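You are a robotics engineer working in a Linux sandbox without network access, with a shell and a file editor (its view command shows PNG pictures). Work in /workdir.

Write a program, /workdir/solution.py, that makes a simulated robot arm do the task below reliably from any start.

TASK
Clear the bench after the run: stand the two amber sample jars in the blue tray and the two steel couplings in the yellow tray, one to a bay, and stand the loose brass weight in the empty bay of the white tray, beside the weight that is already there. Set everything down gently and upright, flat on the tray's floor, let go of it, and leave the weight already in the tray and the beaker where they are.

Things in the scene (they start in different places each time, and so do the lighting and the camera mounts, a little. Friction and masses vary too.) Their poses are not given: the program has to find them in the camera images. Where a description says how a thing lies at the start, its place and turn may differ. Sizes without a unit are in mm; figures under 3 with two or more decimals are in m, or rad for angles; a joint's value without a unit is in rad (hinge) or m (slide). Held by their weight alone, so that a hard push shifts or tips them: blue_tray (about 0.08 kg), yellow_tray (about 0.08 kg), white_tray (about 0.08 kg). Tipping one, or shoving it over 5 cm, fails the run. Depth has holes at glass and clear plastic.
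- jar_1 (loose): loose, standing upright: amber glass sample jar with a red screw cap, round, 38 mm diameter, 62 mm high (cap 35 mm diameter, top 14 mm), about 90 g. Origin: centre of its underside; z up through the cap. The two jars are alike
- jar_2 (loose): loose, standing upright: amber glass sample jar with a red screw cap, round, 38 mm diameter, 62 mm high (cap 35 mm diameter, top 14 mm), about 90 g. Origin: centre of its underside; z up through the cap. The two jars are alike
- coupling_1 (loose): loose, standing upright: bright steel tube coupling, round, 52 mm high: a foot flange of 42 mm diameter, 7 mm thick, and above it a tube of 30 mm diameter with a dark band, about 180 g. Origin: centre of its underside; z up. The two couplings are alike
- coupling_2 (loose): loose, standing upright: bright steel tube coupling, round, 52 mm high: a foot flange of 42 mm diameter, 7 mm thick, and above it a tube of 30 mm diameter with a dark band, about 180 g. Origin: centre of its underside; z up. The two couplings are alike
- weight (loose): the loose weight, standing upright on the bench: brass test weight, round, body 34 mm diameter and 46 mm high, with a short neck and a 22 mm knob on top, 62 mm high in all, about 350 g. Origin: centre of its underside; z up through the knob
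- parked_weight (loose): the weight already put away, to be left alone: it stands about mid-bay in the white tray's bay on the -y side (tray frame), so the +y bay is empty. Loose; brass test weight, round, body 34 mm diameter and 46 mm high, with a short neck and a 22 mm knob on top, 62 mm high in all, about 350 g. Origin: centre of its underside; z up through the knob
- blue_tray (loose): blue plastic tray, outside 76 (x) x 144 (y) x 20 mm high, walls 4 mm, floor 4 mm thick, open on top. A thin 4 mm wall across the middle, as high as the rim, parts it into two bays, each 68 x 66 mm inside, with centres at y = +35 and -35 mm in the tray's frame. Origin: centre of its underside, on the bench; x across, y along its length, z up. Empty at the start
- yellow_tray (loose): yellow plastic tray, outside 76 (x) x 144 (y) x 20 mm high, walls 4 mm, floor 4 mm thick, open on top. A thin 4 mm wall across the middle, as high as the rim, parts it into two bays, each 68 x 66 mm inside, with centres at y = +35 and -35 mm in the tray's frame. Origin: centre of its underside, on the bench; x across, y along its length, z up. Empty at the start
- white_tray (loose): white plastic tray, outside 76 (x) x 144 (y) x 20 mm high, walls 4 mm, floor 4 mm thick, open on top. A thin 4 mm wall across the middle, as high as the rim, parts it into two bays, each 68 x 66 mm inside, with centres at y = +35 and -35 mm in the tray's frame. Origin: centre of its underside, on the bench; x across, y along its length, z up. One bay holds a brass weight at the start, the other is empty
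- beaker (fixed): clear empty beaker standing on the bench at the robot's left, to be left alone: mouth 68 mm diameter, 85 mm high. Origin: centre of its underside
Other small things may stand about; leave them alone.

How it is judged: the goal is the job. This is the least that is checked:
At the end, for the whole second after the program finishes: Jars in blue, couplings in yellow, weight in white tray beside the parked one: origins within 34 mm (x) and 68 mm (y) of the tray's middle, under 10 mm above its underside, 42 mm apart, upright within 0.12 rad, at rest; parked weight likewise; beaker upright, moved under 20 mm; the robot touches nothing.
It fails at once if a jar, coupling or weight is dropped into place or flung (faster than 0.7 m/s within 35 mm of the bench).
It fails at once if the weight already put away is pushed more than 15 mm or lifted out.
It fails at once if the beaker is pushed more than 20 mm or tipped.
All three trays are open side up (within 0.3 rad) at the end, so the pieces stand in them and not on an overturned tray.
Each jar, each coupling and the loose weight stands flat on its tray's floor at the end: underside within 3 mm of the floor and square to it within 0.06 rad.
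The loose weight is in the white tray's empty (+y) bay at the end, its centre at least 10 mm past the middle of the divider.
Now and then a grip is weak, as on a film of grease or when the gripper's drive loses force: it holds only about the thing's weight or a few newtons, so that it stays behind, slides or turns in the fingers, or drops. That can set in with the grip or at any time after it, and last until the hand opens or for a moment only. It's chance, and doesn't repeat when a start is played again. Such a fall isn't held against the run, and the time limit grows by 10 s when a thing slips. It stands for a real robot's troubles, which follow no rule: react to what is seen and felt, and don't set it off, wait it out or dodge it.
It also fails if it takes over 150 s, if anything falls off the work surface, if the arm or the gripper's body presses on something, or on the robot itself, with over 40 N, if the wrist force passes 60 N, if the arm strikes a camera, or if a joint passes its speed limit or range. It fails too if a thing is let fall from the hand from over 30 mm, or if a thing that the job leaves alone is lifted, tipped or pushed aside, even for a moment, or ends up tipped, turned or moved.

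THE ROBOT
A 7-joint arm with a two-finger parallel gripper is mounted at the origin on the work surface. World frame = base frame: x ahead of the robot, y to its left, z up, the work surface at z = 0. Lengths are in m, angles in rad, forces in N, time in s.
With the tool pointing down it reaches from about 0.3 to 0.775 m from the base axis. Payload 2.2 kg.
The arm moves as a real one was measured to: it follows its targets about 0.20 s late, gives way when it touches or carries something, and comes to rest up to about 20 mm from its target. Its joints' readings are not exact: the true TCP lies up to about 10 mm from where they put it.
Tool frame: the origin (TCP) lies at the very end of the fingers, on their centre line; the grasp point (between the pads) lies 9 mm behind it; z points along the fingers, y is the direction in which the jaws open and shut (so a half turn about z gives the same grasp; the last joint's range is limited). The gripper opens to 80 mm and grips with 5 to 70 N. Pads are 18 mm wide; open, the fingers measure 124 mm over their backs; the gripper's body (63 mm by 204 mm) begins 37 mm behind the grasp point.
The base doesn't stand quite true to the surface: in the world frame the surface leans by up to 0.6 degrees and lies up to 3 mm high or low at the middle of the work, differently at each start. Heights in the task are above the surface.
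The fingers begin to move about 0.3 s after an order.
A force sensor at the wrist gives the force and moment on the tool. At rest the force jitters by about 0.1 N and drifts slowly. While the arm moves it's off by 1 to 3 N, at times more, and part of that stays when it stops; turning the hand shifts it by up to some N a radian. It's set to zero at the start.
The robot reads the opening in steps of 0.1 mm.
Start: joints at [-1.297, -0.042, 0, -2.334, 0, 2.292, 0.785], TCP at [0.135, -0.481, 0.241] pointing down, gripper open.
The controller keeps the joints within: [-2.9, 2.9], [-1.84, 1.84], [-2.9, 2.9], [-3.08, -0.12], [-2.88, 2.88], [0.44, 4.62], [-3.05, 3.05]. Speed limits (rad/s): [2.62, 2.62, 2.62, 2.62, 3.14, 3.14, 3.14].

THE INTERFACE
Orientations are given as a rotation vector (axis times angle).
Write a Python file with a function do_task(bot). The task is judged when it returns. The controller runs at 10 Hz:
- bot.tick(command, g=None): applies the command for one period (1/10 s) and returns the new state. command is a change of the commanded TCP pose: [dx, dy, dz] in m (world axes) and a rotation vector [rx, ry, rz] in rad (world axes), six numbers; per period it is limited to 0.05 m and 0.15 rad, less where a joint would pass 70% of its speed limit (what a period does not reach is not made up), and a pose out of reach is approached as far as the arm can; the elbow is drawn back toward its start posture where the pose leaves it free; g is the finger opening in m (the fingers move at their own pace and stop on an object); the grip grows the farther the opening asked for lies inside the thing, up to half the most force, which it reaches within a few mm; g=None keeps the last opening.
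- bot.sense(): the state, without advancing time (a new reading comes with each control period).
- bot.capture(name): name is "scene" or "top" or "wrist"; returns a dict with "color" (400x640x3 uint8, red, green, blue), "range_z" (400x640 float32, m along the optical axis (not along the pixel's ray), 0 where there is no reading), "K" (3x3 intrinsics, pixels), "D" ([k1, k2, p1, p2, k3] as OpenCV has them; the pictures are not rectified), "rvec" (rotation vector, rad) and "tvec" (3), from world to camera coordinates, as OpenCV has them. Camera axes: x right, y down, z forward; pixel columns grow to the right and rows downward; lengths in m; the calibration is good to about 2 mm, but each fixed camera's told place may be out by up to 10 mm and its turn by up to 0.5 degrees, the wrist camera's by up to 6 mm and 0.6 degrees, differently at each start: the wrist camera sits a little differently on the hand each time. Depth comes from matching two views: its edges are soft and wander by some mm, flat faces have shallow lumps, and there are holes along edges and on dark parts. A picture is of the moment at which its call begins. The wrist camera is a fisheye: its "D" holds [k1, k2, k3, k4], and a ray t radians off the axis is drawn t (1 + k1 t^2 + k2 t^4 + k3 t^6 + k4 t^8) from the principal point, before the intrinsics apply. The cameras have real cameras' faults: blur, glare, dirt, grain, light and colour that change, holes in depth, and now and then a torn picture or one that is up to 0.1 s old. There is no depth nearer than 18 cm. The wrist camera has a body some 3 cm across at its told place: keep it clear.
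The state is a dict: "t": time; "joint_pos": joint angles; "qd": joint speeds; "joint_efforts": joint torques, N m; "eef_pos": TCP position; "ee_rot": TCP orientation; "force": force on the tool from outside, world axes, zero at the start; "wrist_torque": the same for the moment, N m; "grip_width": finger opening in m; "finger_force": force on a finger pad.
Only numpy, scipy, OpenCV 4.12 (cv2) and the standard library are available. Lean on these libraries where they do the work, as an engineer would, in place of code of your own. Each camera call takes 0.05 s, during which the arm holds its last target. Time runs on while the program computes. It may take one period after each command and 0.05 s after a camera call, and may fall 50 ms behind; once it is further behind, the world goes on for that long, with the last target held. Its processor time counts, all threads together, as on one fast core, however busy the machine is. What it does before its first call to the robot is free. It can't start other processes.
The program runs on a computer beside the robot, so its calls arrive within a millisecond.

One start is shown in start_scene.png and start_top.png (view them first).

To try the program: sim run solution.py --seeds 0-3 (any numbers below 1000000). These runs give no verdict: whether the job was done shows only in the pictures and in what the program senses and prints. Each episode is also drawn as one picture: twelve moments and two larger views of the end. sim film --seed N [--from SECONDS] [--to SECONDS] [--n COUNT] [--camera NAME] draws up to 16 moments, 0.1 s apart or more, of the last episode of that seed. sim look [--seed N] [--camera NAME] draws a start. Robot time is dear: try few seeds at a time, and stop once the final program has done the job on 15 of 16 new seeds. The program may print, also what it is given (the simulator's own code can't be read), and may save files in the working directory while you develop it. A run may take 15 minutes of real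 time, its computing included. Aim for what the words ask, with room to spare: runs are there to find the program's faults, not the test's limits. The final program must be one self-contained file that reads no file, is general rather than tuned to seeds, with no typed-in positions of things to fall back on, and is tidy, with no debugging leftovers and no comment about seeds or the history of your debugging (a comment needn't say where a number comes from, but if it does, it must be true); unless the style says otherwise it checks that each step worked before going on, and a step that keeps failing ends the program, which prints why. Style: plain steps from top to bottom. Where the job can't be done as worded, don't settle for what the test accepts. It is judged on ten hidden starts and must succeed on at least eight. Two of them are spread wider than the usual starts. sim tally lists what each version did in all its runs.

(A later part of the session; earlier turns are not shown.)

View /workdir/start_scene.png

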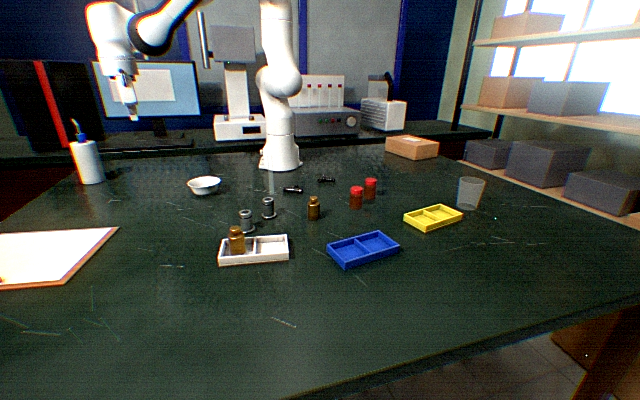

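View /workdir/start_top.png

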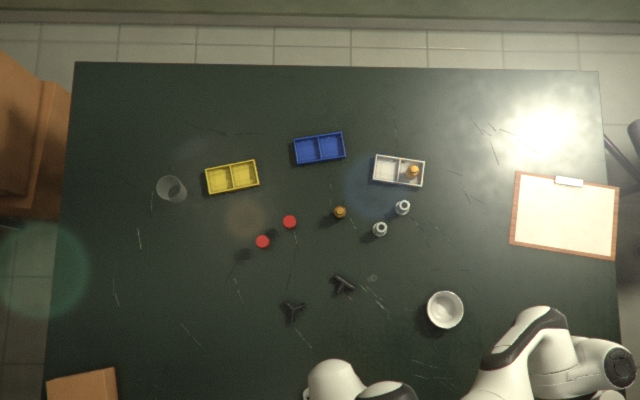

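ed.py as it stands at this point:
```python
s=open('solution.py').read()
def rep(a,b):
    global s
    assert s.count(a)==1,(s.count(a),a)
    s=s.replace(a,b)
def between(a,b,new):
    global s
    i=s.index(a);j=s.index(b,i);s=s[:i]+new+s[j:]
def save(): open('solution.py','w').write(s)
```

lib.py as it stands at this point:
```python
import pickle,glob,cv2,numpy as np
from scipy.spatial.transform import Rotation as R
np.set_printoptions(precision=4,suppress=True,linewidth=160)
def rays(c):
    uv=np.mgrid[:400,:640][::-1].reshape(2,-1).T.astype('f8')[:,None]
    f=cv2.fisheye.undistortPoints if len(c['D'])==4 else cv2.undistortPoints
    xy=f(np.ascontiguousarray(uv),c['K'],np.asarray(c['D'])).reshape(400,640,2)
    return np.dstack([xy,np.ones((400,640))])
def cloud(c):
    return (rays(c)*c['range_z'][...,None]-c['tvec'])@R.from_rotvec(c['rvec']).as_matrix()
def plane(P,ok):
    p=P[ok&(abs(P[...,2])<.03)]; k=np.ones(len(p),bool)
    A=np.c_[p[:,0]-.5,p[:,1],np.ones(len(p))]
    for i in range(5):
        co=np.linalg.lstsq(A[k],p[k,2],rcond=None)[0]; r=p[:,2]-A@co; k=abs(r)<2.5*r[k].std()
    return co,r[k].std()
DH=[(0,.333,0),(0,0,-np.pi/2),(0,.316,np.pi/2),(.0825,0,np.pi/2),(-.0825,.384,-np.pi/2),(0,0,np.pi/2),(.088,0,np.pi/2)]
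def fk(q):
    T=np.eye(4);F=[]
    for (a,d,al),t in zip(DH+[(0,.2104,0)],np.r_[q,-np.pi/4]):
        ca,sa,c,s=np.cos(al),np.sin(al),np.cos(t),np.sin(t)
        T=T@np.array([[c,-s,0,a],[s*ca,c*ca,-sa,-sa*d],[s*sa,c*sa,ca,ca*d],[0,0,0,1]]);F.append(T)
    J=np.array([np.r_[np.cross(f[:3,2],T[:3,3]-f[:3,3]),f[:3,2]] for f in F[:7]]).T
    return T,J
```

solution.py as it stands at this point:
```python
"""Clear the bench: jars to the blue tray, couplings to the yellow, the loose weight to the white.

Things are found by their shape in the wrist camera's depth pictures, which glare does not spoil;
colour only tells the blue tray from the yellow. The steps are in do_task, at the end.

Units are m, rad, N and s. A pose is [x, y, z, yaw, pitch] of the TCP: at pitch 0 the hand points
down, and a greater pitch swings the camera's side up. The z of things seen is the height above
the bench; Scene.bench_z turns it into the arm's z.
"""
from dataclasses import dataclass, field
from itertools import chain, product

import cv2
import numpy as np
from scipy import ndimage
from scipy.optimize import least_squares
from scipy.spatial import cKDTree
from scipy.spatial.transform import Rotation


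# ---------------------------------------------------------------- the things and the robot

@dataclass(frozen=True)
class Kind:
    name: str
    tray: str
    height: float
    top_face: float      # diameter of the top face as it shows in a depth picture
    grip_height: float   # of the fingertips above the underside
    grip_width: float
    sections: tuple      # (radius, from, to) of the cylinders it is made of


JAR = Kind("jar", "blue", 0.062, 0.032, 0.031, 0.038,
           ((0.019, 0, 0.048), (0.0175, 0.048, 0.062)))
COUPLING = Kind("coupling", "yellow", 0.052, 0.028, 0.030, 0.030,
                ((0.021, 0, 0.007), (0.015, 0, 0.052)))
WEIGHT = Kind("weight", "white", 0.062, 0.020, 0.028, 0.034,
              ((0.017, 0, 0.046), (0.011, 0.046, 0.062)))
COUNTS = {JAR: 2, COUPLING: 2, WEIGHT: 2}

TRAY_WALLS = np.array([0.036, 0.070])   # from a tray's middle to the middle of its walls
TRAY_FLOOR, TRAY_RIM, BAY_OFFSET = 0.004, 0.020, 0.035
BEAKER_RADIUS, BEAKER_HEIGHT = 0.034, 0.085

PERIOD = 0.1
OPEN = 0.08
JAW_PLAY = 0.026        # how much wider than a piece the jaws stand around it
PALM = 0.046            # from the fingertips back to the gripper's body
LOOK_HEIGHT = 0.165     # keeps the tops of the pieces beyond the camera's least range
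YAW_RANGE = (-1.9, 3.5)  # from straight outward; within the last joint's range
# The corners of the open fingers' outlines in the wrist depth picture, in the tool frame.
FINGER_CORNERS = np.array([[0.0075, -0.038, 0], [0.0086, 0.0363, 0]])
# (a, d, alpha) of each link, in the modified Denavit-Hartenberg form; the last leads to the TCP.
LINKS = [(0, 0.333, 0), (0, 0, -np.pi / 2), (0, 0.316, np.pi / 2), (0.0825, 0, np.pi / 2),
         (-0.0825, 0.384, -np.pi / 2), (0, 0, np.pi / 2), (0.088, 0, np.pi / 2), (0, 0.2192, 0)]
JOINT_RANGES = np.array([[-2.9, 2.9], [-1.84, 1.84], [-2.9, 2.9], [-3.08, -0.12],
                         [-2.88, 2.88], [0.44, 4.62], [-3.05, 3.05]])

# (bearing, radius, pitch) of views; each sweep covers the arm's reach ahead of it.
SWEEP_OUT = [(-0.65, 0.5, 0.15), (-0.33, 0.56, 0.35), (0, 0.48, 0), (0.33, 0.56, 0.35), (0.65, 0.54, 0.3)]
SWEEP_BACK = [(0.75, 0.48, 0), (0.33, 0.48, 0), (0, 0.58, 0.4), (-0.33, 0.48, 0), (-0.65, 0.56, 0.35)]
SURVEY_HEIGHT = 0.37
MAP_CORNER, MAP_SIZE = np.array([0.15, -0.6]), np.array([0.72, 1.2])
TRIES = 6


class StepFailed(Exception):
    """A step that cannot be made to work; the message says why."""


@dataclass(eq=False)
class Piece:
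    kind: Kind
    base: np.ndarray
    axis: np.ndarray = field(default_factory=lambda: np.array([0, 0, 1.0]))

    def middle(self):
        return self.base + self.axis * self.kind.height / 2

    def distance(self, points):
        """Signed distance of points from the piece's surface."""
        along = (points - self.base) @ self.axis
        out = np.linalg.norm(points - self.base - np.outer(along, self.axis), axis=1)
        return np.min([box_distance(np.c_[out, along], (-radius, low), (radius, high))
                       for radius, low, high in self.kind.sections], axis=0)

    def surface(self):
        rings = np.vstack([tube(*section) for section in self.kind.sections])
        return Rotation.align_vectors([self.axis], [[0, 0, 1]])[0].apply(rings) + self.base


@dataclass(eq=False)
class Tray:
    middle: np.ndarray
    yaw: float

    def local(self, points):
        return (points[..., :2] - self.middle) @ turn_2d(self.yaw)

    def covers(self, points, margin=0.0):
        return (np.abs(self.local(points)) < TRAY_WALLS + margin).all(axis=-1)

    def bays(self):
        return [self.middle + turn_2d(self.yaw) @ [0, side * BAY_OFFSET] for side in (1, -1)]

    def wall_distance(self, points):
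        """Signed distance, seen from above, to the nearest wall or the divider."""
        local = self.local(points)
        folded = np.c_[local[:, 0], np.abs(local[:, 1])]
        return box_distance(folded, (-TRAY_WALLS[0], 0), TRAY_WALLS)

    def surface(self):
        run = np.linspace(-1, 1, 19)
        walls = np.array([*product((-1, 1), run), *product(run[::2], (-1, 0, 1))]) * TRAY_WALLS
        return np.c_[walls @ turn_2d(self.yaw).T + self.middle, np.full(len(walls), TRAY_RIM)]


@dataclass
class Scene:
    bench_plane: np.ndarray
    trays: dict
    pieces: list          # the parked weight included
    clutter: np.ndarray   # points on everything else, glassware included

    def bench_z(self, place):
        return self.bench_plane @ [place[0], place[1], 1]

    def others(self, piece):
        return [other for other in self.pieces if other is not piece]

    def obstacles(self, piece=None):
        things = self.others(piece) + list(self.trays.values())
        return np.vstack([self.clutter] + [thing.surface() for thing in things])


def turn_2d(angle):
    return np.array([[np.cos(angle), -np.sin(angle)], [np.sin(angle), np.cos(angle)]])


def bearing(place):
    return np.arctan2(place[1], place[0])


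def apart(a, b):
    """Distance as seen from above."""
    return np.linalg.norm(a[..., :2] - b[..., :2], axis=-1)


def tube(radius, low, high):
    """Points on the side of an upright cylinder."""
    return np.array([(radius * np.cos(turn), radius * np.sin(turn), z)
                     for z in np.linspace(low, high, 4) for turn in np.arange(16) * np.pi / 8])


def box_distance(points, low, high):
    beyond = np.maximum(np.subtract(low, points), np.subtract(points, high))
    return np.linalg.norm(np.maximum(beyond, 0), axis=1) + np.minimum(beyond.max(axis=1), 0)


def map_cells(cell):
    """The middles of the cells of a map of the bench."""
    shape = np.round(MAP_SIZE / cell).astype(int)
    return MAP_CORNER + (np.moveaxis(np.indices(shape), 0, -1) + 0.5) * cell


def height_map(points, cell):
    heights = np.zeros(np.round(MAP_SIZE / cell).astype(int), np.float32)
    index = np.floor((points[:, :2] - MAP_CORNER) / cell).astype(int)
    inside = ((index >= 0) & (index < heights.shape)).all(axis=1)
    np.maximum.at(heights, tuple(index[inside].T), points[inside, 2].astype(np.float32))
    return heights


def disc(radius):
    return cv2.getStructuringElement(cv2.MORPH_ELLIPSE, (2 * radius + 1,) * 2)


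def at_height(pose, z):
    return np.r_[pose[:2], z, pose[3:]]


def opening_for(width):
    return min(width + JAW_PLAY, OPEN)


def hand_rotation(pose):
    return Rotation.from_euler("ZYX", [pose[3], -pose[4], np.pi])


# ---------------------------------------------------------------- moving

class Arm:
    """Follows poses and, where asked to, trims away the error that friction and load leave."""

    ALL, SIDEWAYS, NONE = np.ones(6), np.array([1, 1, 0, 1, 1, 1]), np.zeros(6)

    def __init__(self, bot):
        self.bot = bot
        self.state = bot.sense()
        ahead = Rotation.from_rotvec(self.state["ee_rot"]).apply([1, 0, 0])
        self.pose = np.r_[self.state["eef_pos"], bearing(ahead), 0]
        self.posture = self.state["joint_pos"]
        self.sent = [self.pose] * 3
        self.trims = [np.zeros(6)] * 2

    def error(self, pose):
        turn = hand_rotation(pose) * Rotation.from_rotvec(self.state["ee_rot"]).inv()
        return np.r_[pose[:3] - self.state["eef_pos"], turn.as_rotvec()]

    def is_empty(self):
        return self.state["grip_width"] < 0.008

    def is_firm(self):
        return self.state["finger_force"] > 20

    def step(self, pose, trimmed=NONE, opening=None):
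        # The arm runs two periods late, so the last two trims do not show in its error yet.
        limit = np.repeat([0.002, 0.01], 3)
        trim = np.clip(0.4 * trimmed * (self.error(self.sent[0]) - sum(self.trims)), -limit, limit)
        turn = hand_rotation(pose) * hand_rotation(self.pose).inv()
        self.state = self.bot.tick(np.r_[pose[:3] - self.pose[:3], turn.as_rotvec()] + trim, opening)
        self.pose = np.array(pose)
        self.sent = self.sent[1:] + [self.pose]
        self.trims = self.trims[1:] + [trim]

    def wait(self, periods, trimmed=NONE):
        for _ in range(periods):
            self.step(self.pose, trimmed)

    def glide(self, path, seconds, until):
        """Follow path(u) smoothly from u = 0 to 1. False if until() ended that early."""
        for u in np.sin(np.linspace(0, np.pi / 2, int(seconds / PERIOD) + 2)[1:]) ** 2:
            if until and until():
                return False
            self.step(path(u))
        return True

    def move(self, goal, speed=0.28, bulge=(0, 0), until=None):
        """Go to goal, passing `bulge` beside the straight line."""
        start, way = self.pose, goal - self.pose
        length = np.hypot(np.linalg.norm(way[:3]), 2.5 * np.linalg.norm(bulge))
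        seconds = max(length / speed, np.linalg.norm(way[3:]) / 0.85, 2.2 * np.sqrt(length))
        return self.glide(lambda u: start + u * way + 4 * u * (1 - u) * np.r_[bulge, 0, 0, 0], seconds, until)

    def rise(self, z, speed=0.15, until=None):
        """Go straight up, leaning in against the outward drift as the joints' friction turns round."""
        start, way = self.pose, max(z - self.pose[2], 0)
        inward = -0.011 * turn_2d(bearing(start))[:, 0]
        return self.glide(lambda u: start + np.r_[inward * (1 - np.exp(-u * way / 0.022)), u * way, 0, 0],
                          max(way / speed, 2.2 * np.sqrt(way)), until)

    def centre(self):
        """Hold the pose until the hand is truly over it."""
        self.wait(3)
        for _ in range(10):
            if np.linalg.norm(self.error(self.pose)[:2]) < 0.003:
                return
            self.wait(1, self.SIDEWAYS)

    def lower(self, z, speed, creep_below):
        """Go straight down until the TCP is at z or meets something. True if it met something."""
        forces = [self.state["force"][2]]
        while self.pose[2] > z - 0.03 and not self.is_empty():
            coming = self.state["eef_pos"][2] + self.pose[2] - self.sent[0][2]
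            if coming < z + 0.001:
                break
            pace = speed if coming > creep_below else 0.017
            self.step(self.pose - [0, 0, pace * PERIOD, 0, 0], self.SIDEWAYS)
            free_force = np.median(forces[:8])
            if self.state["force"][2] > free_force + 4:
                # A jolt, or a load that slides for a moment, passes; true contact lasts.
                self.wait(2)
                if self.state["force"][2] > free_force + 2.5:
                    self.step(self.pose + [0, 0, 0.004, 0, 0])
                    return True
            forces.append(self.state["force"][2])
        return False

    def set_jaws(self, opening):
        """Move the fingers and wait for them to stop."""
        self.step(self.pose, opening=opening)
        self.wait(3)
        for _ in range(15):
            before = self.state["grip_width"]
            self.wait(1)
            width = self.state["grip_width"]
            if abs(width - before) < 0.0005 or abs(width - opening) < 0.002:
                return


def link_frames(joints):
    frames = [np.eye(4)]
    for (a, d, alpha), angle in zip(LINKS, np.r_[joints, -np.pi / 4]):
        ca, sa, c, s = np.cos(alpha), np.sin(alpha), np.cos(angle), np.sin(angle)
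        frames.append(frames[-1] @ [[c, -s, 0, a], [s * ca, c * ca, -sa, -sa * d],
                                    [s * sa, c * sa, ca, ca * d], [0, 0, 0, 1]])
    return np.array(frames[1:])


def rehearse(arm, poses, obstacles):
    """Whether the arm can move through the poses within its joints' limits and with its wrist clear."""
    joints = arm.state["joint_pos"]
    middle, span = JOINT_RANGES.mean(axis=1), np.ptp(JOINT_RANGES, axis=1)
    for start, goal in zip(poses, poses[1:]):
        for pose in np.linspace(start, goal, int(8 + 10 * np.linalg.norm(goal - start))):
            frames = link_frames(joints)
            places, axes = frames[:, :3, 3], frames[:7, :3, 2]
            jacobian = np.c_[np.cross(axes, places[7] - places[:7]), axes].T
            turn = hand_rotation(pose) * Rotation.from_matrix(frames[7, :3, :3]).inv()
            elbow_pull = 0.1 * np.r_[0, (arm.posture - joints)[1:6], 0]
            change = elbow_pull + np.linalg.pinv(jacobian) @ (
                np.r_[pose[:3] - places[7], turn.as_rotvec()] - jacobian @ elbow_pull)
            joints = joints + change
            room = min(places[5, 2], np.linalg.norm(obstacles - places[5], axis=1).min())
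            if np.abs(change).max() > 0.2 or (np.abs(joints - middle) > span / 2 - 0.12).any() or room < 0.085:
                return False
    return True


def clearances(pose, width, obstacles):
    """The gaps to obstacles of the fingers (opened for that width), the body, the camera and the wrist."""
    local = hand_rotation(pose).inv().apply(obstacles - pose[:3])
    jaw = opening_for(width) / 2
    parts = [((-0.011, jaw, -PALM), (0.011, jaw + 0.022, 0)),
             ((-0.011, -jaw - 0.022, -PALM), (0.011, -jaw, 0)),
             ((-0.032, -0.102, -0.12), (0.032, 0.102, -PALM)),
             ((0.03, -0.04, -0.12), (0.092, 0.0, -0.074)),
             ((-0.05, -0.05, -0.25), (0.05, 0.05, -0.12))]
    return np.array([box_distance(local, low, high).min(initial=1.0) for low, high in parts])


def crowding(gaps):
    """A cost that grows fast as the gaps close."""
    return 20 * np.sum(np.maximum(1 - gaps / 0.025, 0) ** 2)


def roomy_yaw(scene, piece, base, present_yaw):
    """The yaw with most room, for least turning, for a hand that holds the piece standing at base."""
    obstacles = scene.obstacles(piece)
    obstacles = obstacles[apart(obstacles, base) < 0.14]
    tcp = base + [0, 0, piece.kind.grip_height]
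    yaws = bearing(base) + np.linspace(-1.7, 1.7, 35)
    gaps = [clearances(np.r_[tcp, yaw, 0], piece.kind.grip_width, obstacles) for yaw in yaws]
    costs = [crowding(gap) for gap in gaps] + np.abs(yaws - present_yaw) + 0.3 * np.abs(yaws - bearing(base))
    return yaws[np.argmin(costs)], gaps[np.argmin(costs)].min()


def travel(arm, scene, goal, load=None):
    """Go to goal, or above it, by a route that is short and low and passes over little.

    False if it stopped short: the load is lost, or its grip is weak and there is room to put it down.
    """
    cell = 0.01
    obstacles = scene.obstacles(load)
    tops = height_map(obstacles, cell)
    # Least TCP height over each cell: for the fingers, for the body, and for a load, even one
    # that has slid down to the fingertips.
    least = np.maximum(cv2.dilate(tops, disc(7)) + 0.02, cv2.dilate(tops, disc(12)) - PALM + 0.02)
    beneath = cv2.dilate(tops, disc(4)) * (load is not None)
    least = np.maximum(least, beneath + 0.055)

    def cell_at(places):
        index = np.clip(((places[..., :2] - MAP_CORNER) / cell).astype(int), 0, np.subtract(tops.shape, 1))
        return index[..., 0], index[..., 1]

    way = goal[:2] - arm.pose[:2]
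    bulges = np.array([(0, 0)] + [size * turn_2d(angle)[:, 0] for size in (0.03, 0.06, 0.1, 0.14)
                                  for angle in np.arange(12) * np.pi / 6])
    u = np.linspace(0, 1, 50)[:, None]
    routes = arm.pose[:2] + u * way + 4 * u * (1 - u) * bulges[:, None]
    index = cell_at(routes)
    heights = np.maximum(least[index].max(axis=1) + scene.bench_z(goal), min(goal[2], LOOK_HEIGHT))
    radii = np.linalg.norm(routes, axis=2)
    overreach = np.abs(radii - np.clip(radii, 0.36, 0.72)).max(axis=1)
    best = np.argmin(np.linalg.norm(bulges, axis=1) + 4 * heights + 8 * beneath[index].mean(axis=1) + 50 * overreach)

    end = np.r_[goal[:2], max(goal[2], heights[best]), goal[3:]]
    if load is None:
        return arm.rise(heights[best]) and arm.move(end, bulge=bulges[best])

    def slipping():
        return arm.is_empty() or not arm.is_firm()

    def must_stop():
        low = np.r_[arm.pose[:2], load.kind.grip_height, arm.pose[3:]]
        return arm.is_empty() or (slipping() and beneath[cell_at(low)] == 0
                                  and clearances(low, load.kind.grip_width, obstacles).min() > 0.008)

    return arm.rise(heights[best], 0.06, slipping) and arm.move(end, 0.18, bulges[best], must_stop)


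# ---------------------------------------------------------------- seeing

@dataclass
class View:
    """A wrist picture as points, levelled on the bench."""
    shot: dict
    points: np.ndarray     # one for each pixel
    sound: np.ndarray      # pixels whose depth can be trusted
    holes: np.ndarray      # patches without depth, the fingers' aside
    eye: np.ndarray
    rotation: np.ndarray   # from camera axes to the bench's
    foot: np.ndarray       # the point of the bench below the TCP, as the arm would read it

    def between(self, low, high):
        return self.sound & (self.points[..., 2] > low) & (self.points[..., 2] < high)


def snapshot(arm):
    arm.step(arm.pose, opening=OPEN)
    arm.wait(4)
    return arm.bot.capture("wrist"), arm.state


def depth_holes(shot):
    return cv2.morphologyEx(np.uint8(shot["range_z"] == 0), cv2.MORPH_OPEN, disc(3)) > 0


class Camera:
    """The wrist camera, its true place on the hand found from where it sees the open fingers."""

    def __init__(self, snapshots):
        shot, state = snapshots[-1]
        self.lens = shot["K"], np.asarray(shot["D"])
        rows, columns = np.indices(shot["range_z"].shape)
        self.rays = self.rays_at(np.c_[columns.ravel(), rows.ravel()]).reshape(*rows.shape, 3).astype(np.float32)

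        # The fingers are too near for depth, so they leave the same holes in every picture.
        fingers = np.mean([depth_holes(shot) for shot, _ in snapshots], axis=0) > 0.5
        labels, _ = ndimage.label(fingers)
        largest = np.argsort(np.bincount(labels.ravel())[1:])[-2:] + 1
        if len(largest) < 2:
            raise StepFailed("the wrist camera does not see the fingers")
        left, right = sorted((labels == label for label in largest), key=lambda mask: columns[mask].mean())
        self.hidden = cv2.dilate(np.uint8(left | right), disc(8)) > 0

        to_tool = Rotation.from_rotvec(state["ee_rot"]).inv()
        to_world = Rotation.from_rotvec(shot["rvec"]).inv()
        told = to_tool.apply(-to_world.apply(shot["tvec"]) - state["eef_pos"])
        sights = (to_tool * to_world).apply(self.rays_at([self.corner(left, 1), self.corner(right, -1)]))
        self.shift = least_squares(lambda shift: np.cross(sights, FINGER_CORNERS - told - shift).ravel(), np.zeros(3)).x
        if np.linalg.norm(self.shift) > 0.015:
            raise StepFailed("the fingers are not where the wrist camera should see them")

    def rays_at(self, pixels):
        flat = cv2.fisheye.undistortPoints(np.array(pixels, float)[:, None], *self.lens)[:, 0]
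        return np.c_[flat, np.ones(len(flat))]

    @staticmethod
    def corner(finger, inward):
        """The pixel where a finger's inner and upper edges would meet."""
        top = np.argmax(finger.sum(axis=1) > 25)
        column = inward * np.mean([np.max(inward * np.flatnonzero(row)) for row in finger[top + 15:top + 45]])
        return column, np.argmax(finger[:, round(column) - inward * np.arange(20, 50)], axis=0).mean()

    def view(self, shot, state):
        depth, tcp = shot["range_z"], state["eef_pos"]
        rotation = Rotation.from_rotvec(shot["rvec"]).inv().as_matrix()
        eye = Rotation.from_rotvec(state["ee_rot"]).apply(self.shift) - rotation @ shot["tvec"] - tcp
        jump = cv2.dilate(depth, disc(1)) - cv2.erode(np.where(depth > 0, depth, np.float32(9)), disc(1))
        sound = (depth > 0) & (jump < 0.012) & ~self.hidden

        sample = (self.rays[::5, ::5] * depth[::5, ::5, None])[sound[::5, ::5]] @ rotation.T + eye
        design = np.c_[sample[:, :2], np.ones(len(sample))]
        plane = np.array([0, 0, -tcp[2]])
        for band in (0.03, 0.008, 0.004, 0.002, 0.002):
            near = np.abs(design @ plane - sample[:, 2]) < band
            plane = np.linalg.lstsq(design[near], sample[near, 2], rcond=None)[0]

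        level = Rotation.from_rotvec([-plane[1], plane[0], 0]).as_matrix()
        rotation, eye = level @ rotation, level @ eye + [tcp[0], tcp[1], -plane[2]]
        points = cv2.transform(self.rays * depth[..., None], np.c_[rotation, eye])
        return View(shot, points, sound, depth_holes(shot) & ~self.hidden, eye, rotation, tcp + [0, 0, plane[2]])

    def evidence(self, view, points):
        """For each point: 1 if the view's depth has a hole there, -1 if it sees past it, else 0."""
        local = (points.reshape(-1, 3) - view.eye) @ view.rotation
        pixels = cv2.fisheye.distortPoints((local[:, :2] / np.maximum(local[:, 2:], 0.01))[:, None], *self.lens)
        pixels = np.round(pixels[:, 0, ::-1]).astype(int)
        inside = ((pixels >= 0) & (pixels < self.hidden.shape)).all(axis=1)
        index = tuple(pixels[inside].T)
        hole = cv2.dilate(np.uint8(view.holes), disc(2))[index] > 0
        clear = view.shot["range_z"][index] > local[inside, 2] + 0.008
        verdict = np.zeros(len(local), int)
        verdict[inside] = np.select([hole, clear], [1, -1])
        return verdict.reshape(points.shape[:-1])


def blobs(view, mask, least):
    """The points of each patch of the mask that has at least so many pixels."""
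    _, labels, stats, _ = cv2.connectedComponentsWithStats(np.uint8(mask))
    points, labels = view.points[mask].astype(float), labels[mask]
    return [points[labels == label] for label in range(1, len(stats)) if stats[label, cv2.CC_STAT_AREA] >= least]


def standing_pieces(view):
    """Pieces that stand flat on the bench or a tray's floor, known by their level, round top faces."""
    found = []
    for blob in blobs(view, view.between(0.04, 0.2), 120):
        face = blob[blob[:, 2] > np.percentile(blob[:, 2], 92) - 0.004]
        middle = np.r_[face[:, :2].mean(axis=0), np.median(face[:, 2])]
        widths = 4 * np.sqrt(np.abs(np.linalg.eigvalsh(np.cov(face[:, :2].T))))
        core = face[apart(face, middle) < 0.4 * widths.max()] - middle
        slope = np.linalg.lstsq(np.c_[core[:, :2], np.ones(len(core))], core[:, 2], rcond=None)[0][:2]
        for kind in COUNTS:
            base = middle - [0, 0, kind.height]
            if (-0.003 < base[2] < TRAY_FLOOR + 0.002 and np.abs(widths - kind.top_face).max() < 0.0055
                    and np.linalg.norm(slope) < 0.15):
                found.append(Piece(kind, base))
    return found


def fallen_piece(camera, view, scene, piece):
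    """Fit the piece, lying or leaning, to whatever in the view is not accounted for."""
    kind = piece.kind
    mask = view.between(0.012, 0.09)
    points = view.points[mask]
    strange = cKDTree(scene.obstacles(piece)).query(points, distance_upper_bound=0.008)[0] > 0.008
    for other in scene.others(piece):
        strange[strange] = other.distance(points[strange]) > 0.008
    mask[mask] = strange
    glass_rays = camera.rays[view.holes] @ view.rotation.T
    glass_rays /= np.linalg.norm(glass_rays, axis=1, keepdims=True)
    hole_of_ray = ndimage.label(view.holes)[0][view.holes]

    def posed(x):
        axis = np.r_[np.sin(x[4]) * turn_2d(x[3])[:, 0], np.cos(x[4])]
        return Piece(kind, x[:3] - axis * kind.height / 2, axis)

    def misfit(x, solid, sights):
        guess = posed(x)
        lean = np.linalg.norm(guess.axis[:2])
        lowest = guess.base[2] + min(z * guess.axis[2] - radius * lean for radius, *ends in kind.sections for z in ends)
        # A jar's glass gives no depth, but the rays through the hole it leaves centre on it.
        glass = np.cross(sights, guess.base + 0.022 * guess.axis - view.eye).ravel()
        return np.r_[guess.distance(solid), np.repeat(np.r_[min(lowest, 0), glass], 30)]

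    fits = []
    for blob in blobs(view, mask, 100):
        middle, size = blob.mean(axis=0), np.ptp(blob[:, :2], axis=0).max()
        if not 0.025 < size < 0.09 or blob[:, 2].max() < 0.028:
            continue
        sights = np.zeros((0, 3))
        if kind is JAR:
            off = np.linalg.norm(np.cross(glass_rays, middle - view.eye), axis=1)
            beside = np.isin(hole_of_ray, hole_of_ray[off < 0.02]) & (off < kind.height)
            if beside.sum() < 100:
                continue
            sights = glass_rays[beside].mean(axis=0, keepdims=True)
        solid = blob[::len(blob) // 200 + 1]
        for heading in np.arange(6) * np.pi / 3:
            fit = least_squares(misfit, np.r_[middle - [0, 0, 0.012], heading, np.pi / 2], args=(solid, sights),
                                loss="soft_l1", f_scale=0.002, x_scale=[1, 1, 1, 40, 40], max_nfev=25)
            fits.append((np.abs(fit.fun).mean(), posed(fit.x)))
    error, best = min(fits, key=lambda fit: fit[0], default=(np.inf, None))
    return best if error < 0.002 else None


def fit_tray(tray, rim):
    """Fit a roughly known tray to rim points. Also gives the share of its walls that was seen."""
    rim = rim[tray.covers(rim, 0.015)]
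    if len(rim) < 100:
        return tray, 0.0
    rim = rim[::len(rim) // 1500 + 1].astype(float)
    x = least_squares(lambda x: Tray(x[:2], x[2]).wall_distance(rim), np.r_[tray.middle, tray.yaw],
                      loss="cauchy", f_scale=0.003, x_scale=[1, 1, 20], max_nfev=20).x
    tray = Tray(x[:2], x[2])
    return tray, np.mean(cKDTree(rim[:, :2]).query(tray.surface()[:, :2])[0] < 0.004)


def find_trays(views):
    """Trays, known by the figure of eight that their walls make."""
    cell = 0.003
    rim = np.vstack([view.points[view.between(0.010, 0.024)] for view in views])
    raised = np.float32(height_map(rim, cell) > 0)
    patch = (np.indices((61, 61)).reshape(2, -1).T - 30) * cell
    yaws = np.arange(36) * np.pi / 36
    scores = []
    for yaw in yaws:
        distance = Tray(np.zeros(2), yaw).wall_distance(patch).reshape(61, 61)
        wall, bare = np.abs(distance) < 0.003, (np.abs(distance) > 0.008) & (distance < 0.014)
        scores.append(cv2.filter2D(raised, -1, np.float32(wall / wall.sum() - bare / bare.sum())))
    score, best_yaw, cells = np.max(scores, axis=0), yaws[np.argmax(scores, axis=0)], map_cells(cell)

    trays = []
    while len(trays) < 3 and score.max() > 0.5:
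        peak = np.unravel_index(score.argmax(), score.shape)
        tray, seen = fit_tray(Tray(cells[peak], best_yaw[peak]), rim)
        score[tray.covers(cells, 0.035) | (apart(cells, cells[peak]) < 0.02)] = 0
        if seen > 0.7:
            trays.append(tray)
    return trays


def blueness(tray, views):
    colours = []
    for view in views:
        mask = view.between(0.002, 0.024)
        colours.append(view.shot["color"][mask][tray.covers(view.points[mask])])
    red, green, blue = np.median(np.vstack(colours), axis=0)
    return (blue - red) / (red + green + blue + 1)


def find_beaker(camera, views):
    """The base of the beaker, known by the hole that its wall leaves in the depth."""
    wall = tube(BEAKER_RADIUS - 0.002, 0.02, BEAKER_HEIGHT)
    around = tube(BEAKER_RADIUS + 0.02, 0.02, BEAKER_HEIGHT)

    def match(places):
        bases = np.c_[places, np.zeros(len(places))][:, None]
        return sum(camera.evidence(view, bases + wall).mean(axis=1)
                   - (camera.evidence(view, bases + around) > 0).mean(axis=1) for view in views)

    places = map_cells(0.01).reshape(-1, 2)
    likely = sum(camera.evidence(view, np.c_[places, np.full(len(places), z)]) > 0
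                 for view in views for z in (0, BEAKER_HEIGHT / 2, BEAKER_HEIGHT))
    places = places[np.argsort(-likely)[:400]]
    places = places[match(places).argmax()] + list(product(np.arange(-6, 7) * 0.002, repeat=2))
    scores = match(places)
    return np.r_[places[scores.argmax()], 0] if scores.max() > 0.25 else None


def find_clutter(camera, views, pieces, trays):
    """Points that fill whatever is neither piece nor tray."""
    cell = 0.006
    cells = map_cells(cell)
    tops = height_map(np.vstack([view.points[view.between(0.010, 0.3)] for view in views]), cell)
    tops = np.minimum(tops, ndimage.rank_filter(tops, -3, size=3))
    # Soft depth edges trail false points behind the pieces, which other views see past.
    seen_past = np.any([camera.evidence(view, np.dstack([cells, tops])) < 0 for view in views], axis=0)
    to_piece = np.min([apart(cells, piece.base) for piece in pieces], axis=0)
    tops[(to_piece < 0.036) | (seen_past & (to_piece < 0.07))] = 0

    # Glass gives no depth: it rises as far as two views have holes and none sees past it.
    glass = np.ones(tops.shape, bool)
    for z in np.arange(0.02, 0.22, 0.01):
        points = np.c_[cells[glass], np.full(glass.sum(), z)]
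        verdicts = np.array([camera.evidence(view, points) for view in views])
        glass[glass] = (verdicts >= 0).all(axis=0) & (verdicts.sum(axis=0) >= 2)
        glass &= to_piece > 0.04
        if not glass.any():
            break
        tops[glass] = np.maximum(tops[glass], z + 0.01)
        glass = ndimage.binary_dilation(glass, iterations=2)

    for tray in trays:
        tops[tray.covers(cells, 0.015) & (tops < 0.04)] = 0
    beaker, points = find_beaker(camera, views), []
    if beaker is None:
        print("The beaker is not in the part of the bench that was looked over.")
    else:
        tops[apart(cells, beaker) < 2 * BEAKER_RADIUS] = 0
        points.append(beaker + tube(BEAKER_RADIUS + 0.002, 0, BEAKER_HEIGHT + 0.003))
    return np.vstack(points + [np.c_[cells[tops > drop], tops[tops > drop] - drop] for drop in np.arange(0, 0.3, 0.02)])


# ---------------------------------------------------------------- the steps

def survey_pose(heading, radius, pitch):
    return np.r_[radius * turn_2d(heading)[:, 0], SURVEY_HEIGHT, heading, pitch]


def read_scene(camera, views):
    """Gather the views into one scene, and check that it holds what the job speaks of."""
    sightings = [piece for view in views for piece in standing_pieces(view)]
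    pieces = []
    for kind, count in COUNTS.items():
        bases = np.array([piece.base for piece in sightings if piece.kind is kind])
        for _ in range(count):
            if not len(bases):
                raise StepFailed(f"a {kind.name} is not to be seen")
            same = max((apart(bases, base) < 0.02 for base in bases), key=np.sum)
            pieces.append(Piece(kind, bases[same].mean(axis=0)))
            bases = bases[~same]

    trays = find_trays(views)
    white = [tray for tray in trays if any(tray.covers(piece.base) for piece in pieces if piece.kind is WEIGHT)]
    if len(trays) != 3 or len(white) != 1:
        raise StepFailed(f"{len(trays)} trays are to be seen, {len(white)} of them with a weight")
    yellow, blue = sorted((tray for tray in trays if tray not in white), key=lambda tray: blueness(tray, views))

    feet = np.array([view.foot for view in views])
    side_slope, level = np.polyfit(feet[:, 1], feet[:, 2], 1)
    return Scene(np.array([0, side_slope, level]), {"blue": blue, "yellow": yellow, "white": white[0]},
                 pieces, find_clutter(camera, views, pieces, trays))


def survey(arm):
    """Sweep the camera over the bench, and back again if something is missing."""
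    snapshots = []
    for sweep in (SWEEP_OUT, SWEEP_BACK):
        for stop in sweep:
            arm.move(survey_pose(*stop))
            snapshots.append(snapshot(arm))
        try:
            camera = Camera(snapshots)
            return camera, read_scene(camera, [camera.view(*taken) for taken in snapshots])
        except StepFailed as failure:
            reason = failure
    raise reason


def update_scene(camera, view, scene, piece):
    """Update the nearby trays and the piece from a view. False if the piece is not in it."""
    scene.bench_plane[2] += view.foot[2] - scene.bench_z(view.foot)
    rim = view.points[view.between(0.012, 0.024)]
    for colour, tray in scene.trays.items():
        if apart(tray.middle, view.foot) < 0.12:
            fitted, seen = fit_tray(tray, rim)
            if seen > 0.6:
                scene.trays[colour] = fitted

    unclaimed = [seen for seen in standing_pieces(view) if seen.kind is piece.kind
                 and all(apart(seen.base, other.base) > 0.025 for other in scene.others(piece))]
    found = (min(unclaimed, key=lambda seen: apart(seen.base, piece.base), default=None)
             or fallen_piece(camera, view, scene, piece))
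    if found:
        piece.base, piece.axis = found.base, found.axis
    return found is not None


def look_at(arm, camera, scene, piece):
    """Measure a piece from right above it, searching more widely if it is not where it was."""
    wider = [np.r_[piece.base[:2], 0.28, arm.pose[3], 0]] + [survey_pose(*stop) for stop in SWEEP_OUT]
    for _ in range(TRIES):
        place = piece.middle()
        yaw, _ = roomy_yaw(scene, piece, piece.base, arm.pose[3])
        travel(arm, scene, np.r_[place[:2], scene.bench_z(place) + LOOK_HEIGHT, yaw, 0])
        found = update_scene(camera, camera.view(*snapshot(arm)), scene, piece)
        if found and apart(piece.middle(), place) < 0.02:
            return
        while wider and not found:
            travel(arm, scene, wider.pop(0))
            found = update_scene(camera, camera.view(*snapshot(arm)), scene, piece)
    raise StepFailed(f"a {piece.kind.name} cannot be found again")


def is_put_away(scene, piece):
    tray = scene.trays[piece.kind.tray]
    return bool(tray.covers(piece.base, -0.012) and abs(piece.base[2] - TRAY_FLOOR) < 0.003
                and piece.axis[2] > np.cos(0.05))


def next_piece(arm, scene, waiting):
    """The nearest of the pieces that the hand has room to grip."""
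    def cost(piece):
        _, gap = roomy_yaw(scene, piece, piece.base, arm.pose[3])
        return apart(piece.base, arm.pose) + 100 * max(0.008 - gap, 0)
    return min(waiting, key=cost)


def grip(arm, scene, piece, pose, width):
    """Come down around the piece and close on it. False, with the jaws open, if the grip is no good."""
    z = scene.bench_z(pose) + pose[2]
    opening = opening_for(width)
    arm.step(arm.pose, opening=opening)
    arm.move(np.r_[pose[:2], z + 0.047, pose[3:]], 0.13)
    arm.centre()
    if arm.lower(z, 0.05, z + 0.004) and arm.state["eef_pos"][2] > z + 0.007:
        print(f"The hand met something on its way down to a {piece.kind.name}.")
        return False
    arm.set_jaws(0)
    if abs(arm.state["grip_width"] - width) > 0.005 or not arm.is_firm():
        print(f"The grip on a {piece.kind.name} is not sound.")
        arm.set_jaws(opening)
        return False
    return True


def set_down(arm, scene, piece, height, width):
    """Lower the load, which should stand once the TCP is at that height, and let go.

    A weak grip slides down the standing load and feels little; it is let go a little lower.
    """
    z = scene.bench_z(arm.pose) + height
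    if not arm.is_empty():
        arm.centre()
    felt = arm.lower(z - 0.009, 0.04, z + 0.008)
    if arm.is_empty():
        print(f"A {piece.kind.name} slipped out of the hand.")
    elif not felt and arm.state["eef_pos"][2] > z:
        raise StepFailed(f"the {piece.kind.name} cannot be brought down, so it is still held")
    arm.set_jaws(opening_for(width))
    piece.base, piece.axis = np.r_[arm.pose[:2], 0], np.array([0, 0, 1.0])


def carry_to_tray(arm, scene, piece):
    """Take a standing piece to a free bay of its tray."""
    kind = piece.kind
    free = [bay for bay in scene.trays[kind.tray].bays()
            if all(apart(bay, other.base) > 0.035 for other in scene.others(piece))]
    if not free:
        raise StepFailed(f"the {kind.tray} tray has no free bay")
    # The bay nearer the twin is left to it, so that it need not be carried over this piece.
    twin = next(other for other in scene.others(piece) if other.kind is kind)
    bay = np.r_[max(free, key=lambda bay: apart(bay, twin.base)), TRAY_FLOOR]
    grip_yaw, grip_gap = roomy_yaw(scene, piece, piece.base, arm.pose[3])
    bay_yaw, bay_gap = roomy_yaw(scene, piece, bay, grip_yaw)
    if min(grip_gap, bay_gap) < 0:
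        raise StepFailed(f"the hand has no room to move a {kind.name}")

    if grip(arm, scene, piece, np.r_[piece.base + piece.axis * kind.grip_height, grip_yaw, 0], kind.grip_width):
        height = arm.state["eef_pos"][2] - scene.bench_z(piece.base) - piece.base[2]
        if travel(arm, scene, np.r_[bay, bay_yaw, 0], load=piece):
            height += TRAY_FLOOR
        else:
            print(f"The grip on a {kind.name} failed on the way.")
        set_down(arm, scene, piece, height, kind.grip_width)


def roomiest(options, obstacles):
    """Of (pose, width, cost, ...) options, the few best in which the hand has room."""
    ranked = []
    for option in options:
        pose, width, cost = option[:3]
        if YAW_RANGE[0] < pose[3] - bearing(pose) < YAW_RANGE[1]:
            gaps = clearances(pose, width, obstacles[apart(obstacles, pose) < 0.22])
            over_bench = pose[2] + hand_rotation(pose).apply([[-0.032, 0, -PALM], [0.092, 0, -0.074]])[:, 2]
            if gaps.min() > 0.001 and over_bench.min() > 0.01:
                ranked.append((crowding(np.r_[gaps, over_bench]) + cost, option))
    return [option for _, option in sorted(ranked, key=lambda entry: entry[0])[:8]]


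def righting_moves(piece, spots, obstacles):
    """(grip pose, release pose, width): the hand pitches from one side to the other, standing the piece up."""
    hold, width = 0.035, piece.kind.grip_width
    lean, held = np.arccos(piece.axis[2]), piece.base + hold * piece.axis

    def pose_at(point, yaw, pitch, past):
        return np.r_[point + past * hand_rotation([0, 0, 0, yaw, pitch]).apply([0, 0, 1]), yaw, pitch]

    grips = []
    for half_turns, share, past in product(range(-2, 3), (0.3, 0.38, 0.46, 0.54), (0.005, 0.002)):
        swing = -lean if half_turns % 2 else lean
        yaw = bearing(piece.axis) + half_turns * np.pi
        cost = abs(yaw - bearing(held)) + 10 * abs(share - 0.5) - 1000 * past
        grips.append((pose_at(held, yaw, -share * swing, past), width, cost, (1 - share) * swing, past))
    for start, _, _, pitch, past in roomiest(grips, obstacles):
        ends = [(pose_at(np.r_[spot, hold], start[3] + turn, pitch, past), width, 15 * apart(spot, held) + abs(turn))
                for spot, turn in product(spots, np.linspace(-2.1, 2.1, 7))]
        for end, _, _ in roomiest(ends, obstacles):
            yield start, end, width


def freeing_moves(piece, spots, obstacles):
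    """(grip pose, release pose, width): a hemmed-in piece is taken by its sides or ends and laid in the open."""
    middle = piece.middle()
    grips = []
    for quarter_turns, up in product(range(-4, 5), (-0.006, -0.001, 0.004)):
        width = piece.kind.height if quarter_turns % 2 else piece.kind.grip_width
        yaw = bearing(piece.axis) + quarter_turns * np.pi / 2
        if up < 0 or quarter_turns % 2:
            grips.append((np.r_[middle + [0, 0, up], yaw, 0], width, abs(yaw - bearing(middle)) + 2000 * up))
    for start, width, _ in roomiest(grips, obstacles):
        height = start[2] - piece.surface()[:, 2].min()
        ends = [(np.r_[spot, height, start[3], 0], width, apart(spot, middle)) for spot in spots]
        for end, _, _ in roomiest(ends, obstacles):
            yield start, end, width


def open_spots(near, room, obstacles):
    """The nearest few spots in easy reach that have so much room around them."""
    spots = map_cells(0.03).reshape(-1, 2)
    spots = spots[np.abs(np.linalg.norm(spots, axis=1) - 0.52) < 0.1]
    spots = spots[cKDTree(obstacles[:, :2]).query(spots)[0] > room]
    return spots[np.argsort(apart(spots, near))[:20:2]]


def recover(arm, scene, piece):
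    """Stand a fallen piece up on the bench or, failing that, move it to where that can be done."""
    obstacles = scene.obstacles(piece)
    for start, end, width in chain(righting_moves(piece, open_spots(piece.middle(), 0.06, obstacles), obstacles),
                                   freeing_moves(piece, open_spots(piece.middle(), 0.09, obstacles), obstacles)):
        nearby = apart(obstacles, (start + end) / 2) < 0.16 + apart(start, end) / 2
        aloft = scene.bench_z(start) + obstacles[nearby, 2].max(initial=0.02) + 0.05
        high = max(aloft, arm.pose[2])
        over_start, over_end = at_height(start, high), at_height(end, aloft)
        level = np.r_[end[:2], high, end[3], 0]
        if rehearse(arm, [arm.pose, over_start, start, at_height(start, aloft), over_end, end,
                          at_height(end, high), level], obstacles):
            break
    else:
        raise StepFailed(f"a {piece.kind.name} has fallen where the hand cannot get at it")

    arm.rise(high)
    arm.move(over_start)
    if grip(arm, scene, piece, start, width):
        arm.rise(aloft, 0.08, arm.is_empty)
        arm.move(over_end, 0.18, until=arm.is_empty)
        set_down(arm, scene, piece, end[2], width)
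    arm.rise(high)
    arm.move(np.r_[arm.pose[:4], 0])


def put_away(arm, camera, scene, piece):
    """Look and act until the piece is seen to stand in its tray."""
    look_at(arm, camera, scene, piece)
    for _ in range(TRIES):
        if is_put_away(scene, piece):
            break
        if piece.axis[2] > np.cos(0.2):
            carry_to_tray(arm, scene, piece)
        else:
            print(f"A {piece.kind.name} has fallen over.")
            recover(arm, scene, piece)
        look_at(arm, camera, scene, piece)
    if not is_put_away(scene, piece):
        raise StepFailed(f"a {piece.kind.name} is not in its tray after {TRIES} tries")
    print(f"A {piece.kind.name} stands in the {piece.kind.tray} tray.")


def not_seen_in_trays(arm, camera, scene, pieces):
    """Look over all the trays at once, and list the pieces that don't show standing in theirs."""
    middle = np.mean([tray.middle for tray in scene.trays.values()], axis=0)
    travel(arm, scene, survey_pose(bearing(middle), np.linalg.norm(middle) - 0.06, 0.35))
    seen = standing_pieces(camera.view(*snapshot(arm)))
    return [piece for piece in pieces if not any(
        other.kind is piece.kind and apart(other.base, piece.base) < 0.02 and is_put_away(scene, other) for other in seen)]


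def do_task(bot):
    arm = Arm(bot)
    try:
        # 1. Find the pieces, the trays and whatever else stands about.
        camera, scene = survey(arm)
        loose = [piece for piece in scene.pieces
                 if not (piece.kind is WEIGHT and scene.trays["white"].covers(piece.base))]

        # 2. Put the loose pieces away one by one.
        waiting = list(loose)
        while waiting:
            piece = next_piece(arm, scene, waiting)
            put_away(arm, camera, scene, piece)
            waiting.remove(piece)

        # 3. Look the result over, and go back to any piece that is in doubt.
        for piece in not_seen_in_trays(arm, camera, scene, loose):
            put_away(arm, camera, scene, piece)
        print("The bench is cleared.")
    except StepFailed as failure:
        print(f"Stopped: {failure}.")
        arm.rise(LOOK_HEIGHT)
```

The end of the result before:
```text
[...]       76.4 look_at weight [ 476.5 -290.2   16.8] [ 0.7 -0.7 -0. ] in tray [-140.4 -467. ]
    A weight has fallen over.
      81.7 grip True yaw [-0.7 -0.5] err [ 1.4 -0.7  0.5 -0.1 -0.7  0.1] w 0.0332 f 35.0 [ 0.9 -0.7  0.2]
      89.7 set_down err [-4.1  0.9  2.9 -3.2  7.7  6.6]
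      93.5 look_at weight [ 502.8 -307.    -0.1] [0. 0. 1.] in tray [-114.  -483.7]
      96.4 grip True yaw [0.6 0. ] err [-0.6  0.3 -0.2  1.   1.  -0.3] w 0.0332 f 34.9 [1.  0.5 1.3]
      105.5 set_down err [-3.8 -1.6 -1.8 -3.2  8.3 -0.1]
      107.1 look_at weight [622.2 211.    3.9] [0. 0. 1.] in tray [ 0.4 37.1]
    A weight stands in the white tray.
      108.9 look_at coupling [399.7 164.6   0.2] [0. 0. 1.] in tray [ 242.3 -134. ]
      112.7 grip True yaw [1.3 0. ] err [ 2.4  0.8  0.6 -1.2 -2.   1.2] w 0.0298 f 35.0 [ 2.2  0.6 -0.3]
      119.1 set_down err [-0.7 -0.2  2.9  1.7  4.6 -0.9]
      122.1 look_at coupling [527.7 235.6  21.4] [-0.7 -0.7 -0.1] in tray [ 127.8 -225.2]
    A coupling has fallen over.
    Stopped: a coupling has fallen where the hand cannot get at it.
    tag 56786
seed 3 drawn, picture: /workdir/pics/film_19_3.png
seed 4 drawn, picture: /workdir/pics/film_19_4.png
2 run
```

```bash
cd /workdir; python3 - <<'E'
from ed import *
between('def roomiest','def put_away','''def roomiest(options, obstacles):
    """Of (pose, width, cost, ...) options, the best with room for each way of holding the hand, best first."""
    ranked = []
    for option in options:
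        pose, width, cost = option[:3]
        if YAW_RANGE[0] < pose[3] - bearing(pose) < YAW_RANGE[1]:
            # The corners of the gripper's body and of the camera that a pitch brings down.
            over_bench = pose[2] + np.array([[PALM, -0.032], [0.074, 0.092]]) @ turn_2d(pose[4])[:, 0]
            if over_bench.min() > 0.01:
                gaps = clearances(pose, width, obstacles[apart(obstacles, pose) < 0.2])
                if gaps.min() > 0.001:
                    ranked.append((crowding(np.r_[gaps, over_bench]) + cost, option))
    best = {}
    for _, option in sorted(ranked, key=lambda entry: entry[0]):
        best.setdefault(tuple(option[0][3:]), option)
    return list(best.values())


def open_spots(near, room, obstacles):
    """The nearest few spots in easy reach that have so much room around them."""
    spots = map_cells(0.03).reshape(-1, 2)
    spots = spots[(np.abs(np.linalg.norm(spots, axis=1) - 0.52) < 0.1) & (np.abs(bearing(spots.T)) < 1)]
    spots = spots[cKDTree(obstacles[:, :2]).query(spots)[0] > room]
    return spots[np.argsort(apart(spots, near))[:40:4]]


def righting_moves(piece, obstacles):
    """(grip pose, release pose, width): the hand pitches from one side to the other, standing the piece up."""
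    hold, width = 0.035, piece.kind.grip_width
    lean, held = np.arccos(piece.axis[2]), piece.base + hold * piece.axis
    spots = open_spots(held, 0.06, obstacles)

    def pose_at(point, yaw, pitch, past):
        return np.r_[point + past * np.r_[np.sin(pitch) * turn_2d(yaw)[:, 0], -np.cos(pitch)], yaw, pitch]

    grips = []
    for half_turns, share, past in product(range(-2, 3), (0.25, 0.33, 0.42, 0.54), (0.005, 0.002)):
        swing = -lean if half_turns % 2 else lean
        yaw = bearing(piece.axis) + half_turns * np.pi
        cost = abs(yaw - bearing(held)) + 30 * abs(share - 0.5) - 1000 * past
        grips.append((pose_at(held, yaw, -share * swing, past), width, cost, (1 - share) * swing, past))
    for start, _, _, pitch, past in roomiest(grips, obstacles):
        # The wrist pitches most freely across the arm's reach.
        yaws = bearing(held) + np.array([-1.6, -1.2, 1.2, 1.6, 2.1])
        ends = [(pose_at(np.r_[spot, hold], yaw, pitch, past), width, 15 * apart(spot, held) + abs(yaw - start[3]))
                for spot, yaw in product(spots, yaws)]
        for end, _, _ in roomiest(ends, obstacles):
            yield start, end, width


def freeing_moves(piece, obstacles):
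    """(grip pose, release pose, width): a hemmed-in piece is taken by its sides or its ends,
    and laid in the open, across the arm's reach."""
    middle = piece.middle()
    spots = open_spots(middle, 0.11, obstacles)
    grips = []
    for quarter_turns, up in product(range(-4, 5), (-0.006, -0.002, 0.004)):
        width = piece.kind.height if quarter_turns % 2 else piece.kind.grip_width
        yaw = bearing(piece.axis) + quarter_turns * np.pi / 2
        if up < 0 or quarter_turns % 2:
            grips.append((np.r_[middle + [0, 0, up], yaw, 0], width, abs(yaw - bearing(middle)) + 2000 * up))
    for start, width, _ in roomiest(grips, obstacles):
        height, skew = start[2] - piece.surface()[:, 2].min(), start[3] - bearing(piece.axis)
        ends = [np.r_[spot, height, bearing(spot) + skew + (half_turns + 0.5) * np.pi, 0]
                for spot, half_turns in product(spots, range(-3, 3))]
        for end, _, _ in roomiest([(end, width, 5 * apart(end, start) + abs(end[3] - start[3])) for end in ends],
                                  obstacles)[:3]:
            yield start, end, width


def plan_recovery(arm, scene, piece):
    """The first move that the arm can make with a fallen piece, and the height to carry it at."""
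    obstacles = scene.obstacles(piece)
    for start, end, width in chain(righting_moves(piece, obstacles), freeing_moves(piece, obstacles)):
        nearby = cKDTree(np.linspace(start[:2], end[:2], 20)).query(obstacles[:, :2])[0] < 0.18
        aloft = scene.bench_z(start) + obstacles[nearby, 2].max(initial=0.02) + 0.05
        high = max(aloft, arm.pose[2])
        if rehearse(arm, [arm.pose, at_height(start, high), start, at_height(start, aloft), at_height(end, aloft),
                          end, at_height(end, high), np.r_[end[:2], high, end[3], 0]], obstacles):
            return start, end, width, aloft
    raise StepFailed(f"a {piece.kind.name} has fallen where the hand cannot get at it")


def recover(arm, scene, piece):
    """Stand a fallen piece up on the bench or, failing that, move it to where that can be done."""
    start, end, width, aloft = plan_recovery(arm, scene, piece)
    high = max(aloft, arm.pose[2])
    arm.rise(high)
    arm.move(at_height(start, high))
    if grip(arm, scene, piece, start, width):
        arm.rise(aloft, 0.08, arm.is_empty)
        arm.move(at_height(end, aloft), 0.18, until=arm.is_empty)
        set_down(arm, scene, piece, end[2], width)
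    arm.rise(high)
    arm.move(np.r_[arm.pose[:4], 0])


''')
rep('''    if not arm.is_empty():
        arm.centre()
''','''    if arm.move(at_height(arm.pose, min(arm.pose[2], z + 0.05)), 0.1, until=arm.is_empty):
        arm.centre()
''')
between('    parts = [','def crowding','''    local = np.c_[local, np.abs(local[:, 1]) - jaw]
    tips, shanks = (((-0.01, 0, -0.015), (0.01, 0.016, 0)), ((-0.011, 0, -PALM), (0.011, 0.022, -0.015)))
    fingers = np.minimum(*(box_distance(local[:, [0, 3, 2]], *part) for part in (tips, shanks)))
    body, camera, wrist = (box_distance(local[:, :3], low, high) for low, high in (
        ((-0.032, -0.102, -0.12), (0.032, 0.102, -PALM)),
        ((0.03, -0.04, -0.12), (0.092, 0.0, -0.074)),
        ((-0.05, -0.05, -0.25), (0.05, 0.05, -0.12))))
    return np.min([fingers, body, camera, wrist], axis=1, initial=1.0)


''')
between('    jaw = opening_for(width) / 2','def crowding','''    from_pad = np.c_[local[:, 0], np.abs(local[:, 1]) - opening_for(width) / 2, local[:, 2]]
    fingers = np.minimum(box_distance(from_pad, (-0.01, 0, -0.015), (0.01, 0.016, 0)),
                         box_distance(from_pad, (-0.011, 0, -PALM), (0.011, 0.022, -0.015)))
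    body = box_distance(local, (-0.032, -0.102, -0.12), (0.032, 0.102, -PALM))
    camera = box_distance(local, (0.03, -0.04, -0.12), (0.092, 0.0, -0.074))
    wrist = box_distance(local, (-0.05, -0.05, -0.25), (0.05, 0.05, -0.12))
    return np.min([fingers, body, camera, wrist], axis=1, initial=1.0)


''')
rep('''    fingers = np.minimum(box_distance(from_pad, (-0.01, 0, -0.015), (0.01, 0.016, 0)),
                         box_distance(from_pad, (-0.011, 0, -PALM), (0.011, 0.022, -0.015)))
''','''    tips = box_distance(from_pad, (-0.01, 0, -0.015), (0.01, 0.016, 0))
    shanks = box_distance(from_pad, (-0.011, 0, -PALM), (0.011, 0.022, -0.015))
''')
rep("[fingers, body,","[tips, shanks, body,")
rep("The gaps to obstacles of the fingers (opened for that width), the body, the camera and the wrist.","The gap between each part of the hand, opened for that width, and the obstacles.")
save()
E
cat > o4.py <<'E'
from lib import *
import solution as S,time,types,collections
rng=np.random.default_rng(0);cnt=collections.Counter();T=[]
for f in sorted(glob.glob('data/run_*'))[:6]:
    L,C=pickle.load(open(f,'rb'));sn=C[:5];cam=S.Camera(sn);sc=S.read_scene(cam,[cam.view(*x) for x in sn]);q0=L[0][2]['joint_pos']
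    for p in sc.pieces:
        if p.base[2]>.002: continue
        b0=p.base.copy()
        for k in range(4):
            while 1:
                m=b0[:2]+rng.random()*(sc.trays[p.kind.tray].middle-b0[:2])+rng.normal(0,.04,2);a=rng.uniform(-3.14,3.14)
                el=-.13 if p.kind is S.COUPLING else 0
                p.axis=np.r_[np.cos(el)*np.cos(a),np.cos(el)*np.sin(a),np.sin(el)];p.base=np.r_[m-p.axis[:2]*.03,p.kind.sections[0][0]]
                gap=p.distance(sc.obstacles(p)).min()
                if gap>0: break
            pose=np.r_[m,.17,S.bearing(m),0];q=q0.copy();q[0]=pose[3]
            for i in range(30):
                F=S.link_frames(q);t=F[-1];J=np.c_[np.cross(F[:7,:3,2],t[:3,3]-F[:7,:3,3]),F[:7,:3,2]].T
                q=q+.4*np.linalg.pinv(J)@np.r_[pose[:3]-t[:3,3],(S.hand_rotation(pose)*R.from_matrix(t[:3,:3]).inv()).as_rotvec()]
            arm=types.SimpleNamespace(pose=pose,posture=q0,state=dict(joint_pos=q));t=time.process_time()
            try: s,e,w,al=S.plan_recovery(arm,sc,p);r='right' if e[4] else 'free'
            except S.StepFailed: r='none';print(p.kind.name,m,round(gap,3))
            T.append(time.process_time()-t);cnt[p.kind.name,r]+=1
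        p.base=b0;p.axis=np.array([0,0,1.])
print(sorted(cnt.items()),np.percentile(T,[50,90,100]))
E
OMP_NUM_THREADS=1 python3 o4.py
```

```text
coupling [0.5213 0.0215] 0.0
[(('coupling', 'free'), 28), (('coupling', 'none'), 1), (('coupling', 'right'), 19), (('jar', 'free'), 15), (('jar', 'right'), 33), (('weight', 'free'), 12), (('weight', 'right'), 12)] [0.0442 0.1954 0.3141]
```

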